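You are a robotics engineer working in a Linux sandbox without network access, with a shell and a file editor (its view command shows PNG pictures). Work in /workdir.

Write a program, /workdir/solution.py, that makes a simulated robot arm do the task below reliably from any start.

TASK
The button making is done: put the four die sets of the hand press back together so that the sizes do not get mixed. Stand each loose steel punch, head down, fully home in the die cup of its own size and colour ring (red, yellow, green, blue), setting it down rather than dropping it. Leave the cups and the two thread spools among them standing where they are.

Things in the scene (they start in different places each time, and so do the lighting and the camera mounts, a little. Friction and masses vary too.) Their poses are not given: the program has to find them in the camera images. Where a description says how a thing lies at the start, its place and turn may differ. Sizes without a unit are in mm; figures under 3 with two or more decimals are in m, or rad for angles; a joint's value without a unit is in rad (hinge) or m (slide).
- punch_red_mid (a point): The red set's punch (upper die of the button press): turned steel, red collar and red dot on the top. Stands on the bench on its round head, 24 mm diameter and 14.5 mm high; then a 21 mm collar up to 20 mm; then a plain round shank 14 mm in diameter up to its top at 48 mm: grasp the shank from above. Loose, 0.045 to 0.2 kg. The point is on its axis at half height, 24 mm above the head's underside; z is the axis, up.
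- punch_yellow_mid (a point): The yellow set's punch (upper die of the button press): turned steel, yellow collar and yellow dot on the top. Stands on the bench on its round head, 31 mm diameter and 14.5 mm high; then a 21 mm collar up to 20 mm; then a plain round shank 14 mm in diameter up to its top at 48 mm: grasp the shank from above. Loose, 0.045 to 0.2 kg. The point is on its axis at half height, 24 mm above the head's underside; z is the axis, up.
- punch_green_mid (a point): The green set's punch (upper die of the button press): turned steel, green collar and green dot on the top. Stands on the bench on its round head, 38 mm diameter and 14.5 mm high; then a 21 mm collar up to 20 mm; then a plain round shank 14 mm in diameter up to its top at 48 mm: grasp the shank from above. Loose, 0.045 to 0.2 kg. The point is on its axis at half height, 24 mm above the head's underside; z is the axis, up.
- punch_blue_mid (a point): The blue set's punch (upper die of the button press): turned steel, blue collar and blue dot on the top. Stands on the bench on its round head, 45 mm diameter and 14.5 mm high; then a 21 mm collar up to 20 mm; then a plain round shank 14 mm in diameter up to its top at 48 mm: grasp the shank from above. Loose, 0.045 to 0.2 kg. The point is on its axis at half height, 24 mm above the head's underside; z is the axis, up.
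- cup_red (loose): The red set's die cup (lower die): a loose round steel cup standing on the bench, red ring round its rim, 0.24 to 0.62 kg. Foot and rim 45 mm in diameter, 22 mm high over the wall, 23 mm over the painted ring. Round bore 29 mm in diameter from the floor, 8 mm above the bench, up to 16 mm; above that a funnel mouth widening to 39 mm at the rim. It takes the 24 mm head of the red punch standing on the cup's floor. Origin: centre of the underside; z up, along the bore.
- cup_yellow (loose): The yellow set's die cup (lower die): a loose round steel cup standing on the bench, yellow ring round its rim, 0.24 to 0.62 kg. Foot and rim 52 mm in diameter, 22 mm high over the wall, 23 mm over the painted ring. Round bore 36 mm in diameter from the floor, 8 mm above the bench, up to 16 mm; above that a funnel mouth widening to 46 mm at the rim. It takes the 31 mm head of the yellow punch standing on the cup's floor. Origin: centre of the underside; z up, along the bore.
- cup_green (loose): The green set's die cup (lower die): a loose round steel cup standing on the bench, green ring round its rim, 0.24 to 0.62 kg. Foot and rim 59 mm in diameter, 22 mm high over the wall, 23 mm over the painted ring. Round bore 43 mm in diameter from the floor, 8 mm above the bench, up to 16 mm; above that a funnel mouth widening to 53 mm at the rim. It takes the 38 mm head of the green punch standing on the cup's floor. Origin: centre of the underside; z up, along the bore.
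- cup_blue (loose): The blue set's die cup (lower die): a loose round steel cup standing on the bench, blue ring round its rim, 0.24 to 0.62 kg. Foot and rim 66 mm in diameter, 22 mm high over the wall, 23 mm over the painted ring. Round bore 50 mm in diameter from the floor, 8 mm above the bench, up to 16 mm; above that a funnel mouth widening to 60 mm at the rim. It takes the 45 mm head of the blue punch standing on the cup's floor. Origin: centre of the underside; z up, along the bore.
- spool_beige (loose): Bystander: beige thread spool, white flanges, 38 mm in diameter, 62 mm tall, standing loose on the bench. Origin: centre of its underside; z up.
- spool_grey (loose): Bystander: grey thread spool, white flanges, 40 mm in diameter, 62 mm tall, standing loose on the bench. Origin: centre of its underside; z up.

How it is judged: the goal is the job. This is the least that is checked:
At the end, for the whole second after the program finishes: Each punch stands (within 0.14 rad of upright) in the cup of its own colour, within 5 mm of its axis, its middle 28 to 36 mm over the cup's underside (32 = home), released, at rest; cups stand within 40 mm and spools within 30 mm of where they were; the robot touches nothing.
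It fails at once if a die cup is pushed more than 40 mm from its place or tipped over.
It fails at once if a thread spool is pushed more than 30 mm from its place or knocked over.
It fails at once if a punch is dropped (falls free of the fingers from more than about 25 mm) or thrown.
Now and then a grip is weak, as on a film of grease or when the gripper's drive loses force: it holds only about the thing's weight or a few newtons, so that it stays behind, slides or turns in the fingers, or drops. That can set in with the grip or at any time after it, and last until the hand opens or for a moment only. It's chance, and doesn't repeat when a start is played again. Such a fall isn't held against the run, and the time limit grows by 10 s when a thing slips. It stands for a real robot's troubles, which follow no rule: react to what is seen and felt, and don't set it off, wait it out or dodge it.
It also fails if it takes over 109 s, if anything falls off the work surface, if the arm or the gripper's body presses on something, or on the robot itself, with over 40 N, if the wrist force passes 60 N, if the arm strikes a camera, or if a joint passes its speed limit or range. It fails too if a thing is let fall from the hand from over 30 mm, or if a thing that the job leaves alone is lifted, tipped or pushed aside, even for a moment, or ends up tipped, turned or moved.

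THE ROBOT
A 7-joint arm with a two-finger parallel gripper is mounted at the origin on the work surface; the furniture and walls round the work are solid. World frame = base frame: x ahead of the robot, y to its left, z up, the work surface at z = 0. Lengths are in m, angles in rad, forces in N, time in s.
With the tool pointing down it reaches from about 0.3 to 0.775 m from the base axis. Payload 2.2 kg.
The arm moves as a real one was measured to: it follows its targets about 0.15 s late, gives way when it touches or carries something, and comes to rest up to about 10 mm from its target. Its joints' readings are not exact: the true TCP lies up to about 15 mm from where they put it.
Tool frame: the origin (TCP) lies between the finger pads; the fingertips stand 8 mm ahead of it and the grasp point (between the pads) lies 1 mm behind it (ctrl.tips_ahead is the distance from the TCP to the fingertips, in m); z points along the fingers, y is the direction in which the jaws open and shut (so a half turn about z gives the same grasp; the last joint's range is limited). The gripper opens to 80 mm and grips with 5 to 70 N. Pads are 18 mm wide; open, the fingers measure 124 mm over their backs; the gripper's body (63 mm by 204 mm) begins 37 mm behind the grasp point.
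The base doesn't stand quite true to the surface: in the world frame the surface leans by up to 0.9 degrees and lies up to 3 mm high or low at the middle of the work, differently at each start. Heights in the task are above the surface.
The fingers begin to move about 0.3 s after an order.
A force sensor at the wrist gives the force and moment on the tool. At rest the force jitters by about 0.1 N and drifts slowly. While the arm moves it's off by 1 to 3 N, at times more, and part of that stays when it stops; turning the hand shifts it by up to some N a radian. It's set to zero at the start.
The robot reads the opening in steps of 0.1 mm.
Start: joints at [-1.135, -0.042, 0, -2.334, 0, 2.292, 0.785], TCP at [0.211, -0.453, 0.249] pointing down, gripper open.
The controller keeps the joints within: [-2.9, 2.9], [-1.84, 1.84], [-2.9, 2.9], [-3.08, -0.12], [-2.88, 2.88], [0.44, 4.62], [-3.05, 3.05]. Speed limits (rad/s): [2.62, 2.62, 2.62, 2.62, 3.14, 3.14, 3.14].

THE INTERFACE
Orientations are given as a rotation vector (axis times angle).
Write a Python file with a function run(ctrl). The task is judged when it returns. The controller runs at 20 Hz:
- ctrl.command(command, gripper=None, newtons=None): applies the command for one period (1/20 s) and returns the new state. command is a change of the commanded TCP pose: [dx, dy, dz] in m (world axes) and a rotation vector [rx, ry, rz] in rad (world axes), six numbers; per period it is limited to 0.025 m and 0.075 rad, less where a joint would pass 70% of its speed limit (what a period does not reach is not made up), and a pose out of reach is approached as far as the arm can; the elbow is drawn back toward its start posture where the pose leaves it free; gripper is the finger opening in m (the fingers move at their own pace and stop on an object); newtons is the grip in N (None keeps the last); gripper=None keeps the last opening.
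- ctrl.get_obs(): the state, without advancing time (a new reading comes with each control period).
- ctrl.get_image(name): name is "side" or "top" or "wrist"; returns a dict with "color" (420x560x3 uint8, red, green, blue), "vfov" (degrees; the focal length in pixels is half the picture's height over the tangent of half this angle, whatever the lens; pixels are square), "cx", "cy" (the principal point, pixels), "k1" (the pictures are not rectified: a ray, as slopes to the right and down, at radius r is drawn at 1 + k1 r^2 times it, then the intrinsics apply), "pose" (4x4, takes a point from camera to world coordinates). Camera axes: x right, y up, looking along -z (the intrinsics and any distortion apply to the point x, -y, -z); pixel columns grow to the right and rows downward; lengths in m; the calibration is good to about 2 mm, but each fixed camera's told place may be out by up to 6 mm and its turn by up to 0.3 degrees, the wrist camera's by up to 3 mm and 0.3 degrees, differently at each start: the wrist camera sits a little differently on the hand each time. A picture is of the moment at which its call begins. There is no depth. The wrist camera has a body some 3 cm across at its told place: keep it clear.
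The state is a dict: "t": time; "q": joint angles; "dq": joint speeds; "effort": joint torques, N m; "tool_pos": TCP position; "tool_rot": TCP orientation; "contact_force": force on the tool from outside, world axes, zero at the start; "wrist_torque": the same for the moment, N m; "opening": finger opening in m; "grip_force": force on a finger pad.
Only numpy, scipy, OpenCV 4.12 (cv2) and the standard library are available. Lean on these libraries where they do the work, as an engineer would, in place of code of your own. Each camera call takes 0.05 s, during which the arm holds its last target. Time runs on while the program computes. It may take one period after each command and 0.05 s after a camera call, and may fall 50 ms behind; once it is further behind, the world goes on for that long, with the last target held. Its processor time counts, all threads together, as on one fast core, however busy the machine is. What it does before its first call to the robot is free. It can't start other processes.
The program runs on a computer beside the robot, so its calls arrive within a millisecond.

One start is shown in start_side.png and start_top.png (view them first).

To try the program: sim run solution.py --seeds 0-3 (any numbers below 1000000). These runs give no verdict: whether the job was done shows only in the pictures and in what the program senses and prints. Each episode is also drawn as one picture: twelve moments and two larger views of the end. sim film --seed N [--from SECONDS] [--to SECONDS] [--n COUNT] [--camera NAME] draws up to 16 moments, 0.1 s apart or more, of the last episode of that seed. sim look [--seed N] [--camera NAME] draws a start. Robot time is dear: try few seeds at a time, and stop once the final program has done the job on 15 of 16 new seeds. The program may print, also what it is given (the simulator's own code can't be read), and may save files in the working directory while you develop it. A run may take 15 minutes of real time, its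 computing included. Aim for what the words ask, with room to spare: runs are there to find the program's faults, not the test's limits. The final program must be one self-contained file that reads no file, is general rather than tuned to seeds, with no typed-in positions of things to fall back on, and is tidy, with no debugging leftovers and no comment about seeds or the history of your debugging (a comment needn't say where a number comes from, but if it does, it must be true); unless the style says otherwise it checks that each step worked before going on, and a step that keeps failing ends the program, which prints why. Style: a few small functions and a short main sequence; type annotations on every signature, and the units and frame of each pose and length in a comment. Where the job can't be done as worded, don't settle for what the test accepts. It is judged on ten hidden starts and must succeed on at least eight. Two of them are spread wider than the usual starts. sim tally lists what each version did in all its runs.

View /workdir/start_side.png

View /workdir/start_top.png

```bash
cd /workdir; ls -la; sim --help; sim run --help; sim look --help; sim film --help; nproc; python3 -V
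```

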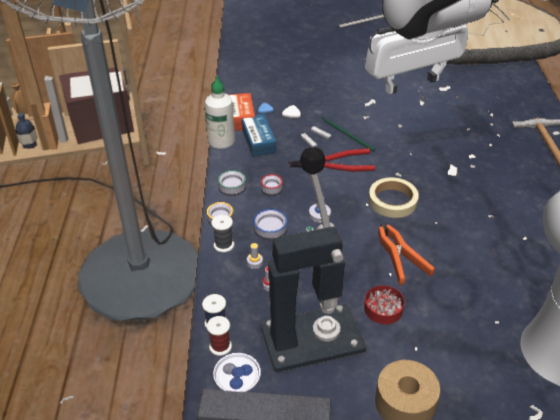

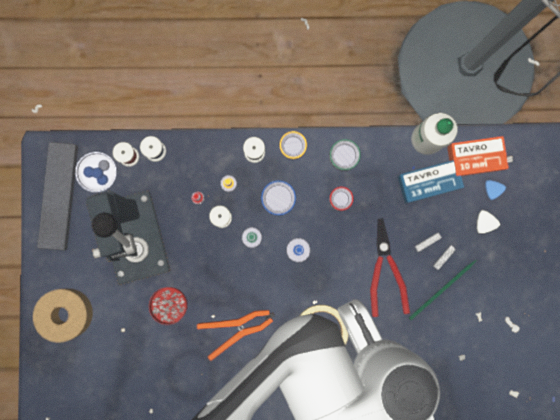

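```text
total 680
drwxr-xr-x  3 agent agent   4096 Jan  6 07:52 .
drwxr-xr-x 23 root  root    4096 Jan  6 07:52 ..
drwxr-xr-x  2 agent agent   4096 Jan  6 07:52 pics
-rw-r--r--  1 agent agent 290055 Jan  1  1970 start_side.png
-rw-r--r--  1 agent agent 389617 Jan  1  1970 start_top.png
usage: sim [-h] {run,look,film,tally} ...

positional arguments:
  {run,look,film,tally}

options:
  -h, --help            show this help message and exit
usage: sim run [-h] [--seeds SEEDS] [--film] program

positional arguments:
  program

options:
  -h, --help     show this help message and exit
  --seeds SEEDS
  --film
usage: sim look [-h] [--seed SEED] [--camera CAMERA]

options:
  -h, --help       show this help message and exit
  --seed SEED
  --camera CAMERA
usage: sim film [-h] [--seed SEED] [--from START] [--to STOP] [--n N]
                [--camera CAMERA]

options:
  -h, --help       show this help message and exit
  --seed SEED
  --from START
  --to STOP
  --n N
  --camera CAMERA
4
Python 3.13.15
```

```bash
cd /workdir; for s in 1 2 3 4 5 6; do sim look --seed $s --camera top; done; sim look --seed 1 --camera wrist; ls pics; python3 -c "import cv2, scipy, numpy; print(cv2.__version__)"; python3 -c "import matplotlib"
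```

```text
picture: /workdir/pics/look_1.png
picture: /workdir/pics/look_2.png
picture: /workdir/pics/look_3.png
picture: /workdir/pics/look_4.png
picture: /workdir/pics/look_5.png
picture: /workdir/pics/look_6.png
picture: /workdir/pics/look_7.png
look_1.png
look_2.png
look_3.png
look_4.png
look_5.png
look_6.png
look_7.png
4.12.0
Traceback (most recent call last):
  File "<string>", line 1, in <module>
    import matplotlib
ModuleNotFoundError: No module named 'matplotlib'
```

```bash
cd /workdir; python3 -c "
import cv2,numpy as np
I=[cv2.imread(f'pics/look_{i}.png') for i in range(1,8)]
print([i.shape for i in I])
cv2.imwrite('m.png',np.vstack([np.hstack(I[:3]),np.hstack(I[3:6])]))"
```

View /workdir/m.png

View /workdir/pics/look_7.png

```text
[(420, 560, 3), (420, 560, 3), (420, 560, 3), (420, 560, 3), (420, 560, 3), (420, 560, 3), (420, 560, 3)]
```

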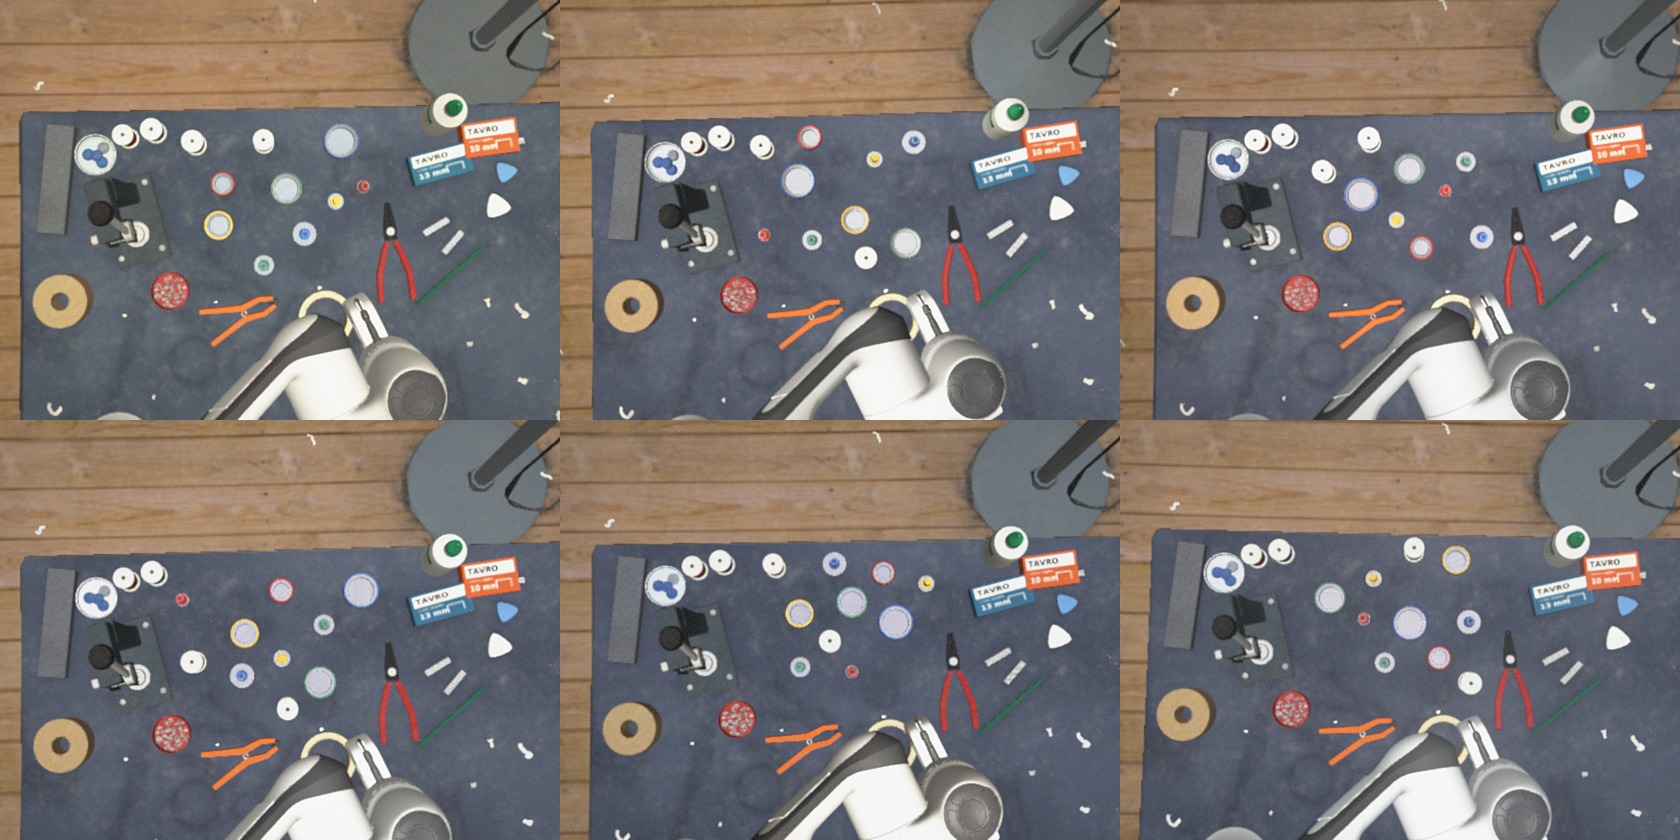

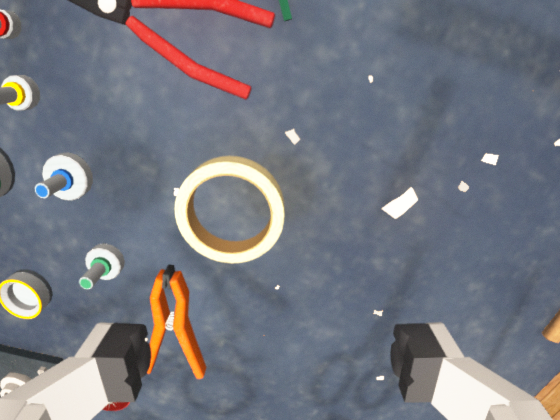

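```bash
cd /workdir; mkdir -p d; cat > probe0.py <<'E'
import numpy as np, pickle, time
def run(ctrl):
    np.set_printoptions(precision=4,suppress=True)
    o=ctrl.get_obs(); print(o, ctrl.tips_ahead, [a for a in dir(ctrl) if a[0]!='_'])
    D={}
    for n in ['top','side','wrist']:
        D[n]=ctrl.get_image(n); print(n,{k:v for k,v in D[n].items() if k!='color'})
    D['obs']=o
    pickle.dump(D,open(f'/workdir/d/p0_{time.time():.0f}.pkl','wb'))
E
sim run probe0.py --seeds 1; ls d
```

```text
seed 1: ran (1.45 s)
  peaks (forces smoothed over 0.04 s; joint_speed as a share of its limit): {'wrist_N': 0.07, 'joint_speed': 0.0}
  printed:
    {'t': 0.0, 'q': array([-1.1351, -0.0423,  0.0001, -2.3362,  0.    ,  2.2924,  0.7854]), 'dq': array([-0.0012, -0.    ,  0.0015,  0.0011,  0.0008,  0.0009,  0.0006]), 'effort': array([  0.308 , -26.9186,   0.2965,  21.1196,   0.4713,   2.3858,
             0.0479]), 'tool_pos': array([ 0.2107, -0.4526,  0.2486]), 'tool_rot': array([-2.6484,  1.6882,  0.0021]), 'contact_force': array([0., 0., 0.]), 'wrist_torque': array([ 0.004 , -0.009 ,  0.0027]), 'grip_force': 0.0, 'opening': 0.08054599999999999} 0.008 ['MotionError', 'command', 'get_image', 'get_obs', 'tips_ahead']
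    top {'vfov': 32.36787455343876, 'cx': 285.4668127848772, 'cy': 206.08523524554673, 'k1': 0.1090637454678829, 'pose': array([[-0.0192,  0.9997, -0.0135,  0.4204],
           [-0.9998, -0.0191,  0.0074, -0.298 ],
           [ 0.0071,  0.0136,  0.9999,  1.3577],
           [ 0.    ,  0.    ,  0.    ,  1.    ]])}
    side {'vfov': 33.73926579002874, 'cx': 286.74192121615107, 'cy': 209.97657377442613, 'k1': -0.009171534948094633, 'pose': array([[-0.9988, -0.0282,  0.0411,  0.5044],
           [ 0.0494, -0.6705,  0.7403,  0.6793],
           [ 0.0067,  0.7414,  0.671 ,  0.9504],
           [ 0.    ,  0.    ,  0.    ,  1.    ]])}
    wrist {'vfov': 60.57025573758763, 'cx': 279.8105413039265, 'cy': 208.8780503394012, 'k1': -0.08180058895375303, 'pose': array([[-0.9066,  0.3915,  0.1577,  0.2438],
           [-0.4221, -0.8408, -0.3389, -0.5277],
           [-0.0001, -0.3738,  0.9275,  0.3327],
           [ 0.    ,  0.    ,  0.    ,  1.    ]])}
1 run
p0_1799222035.pkl
```

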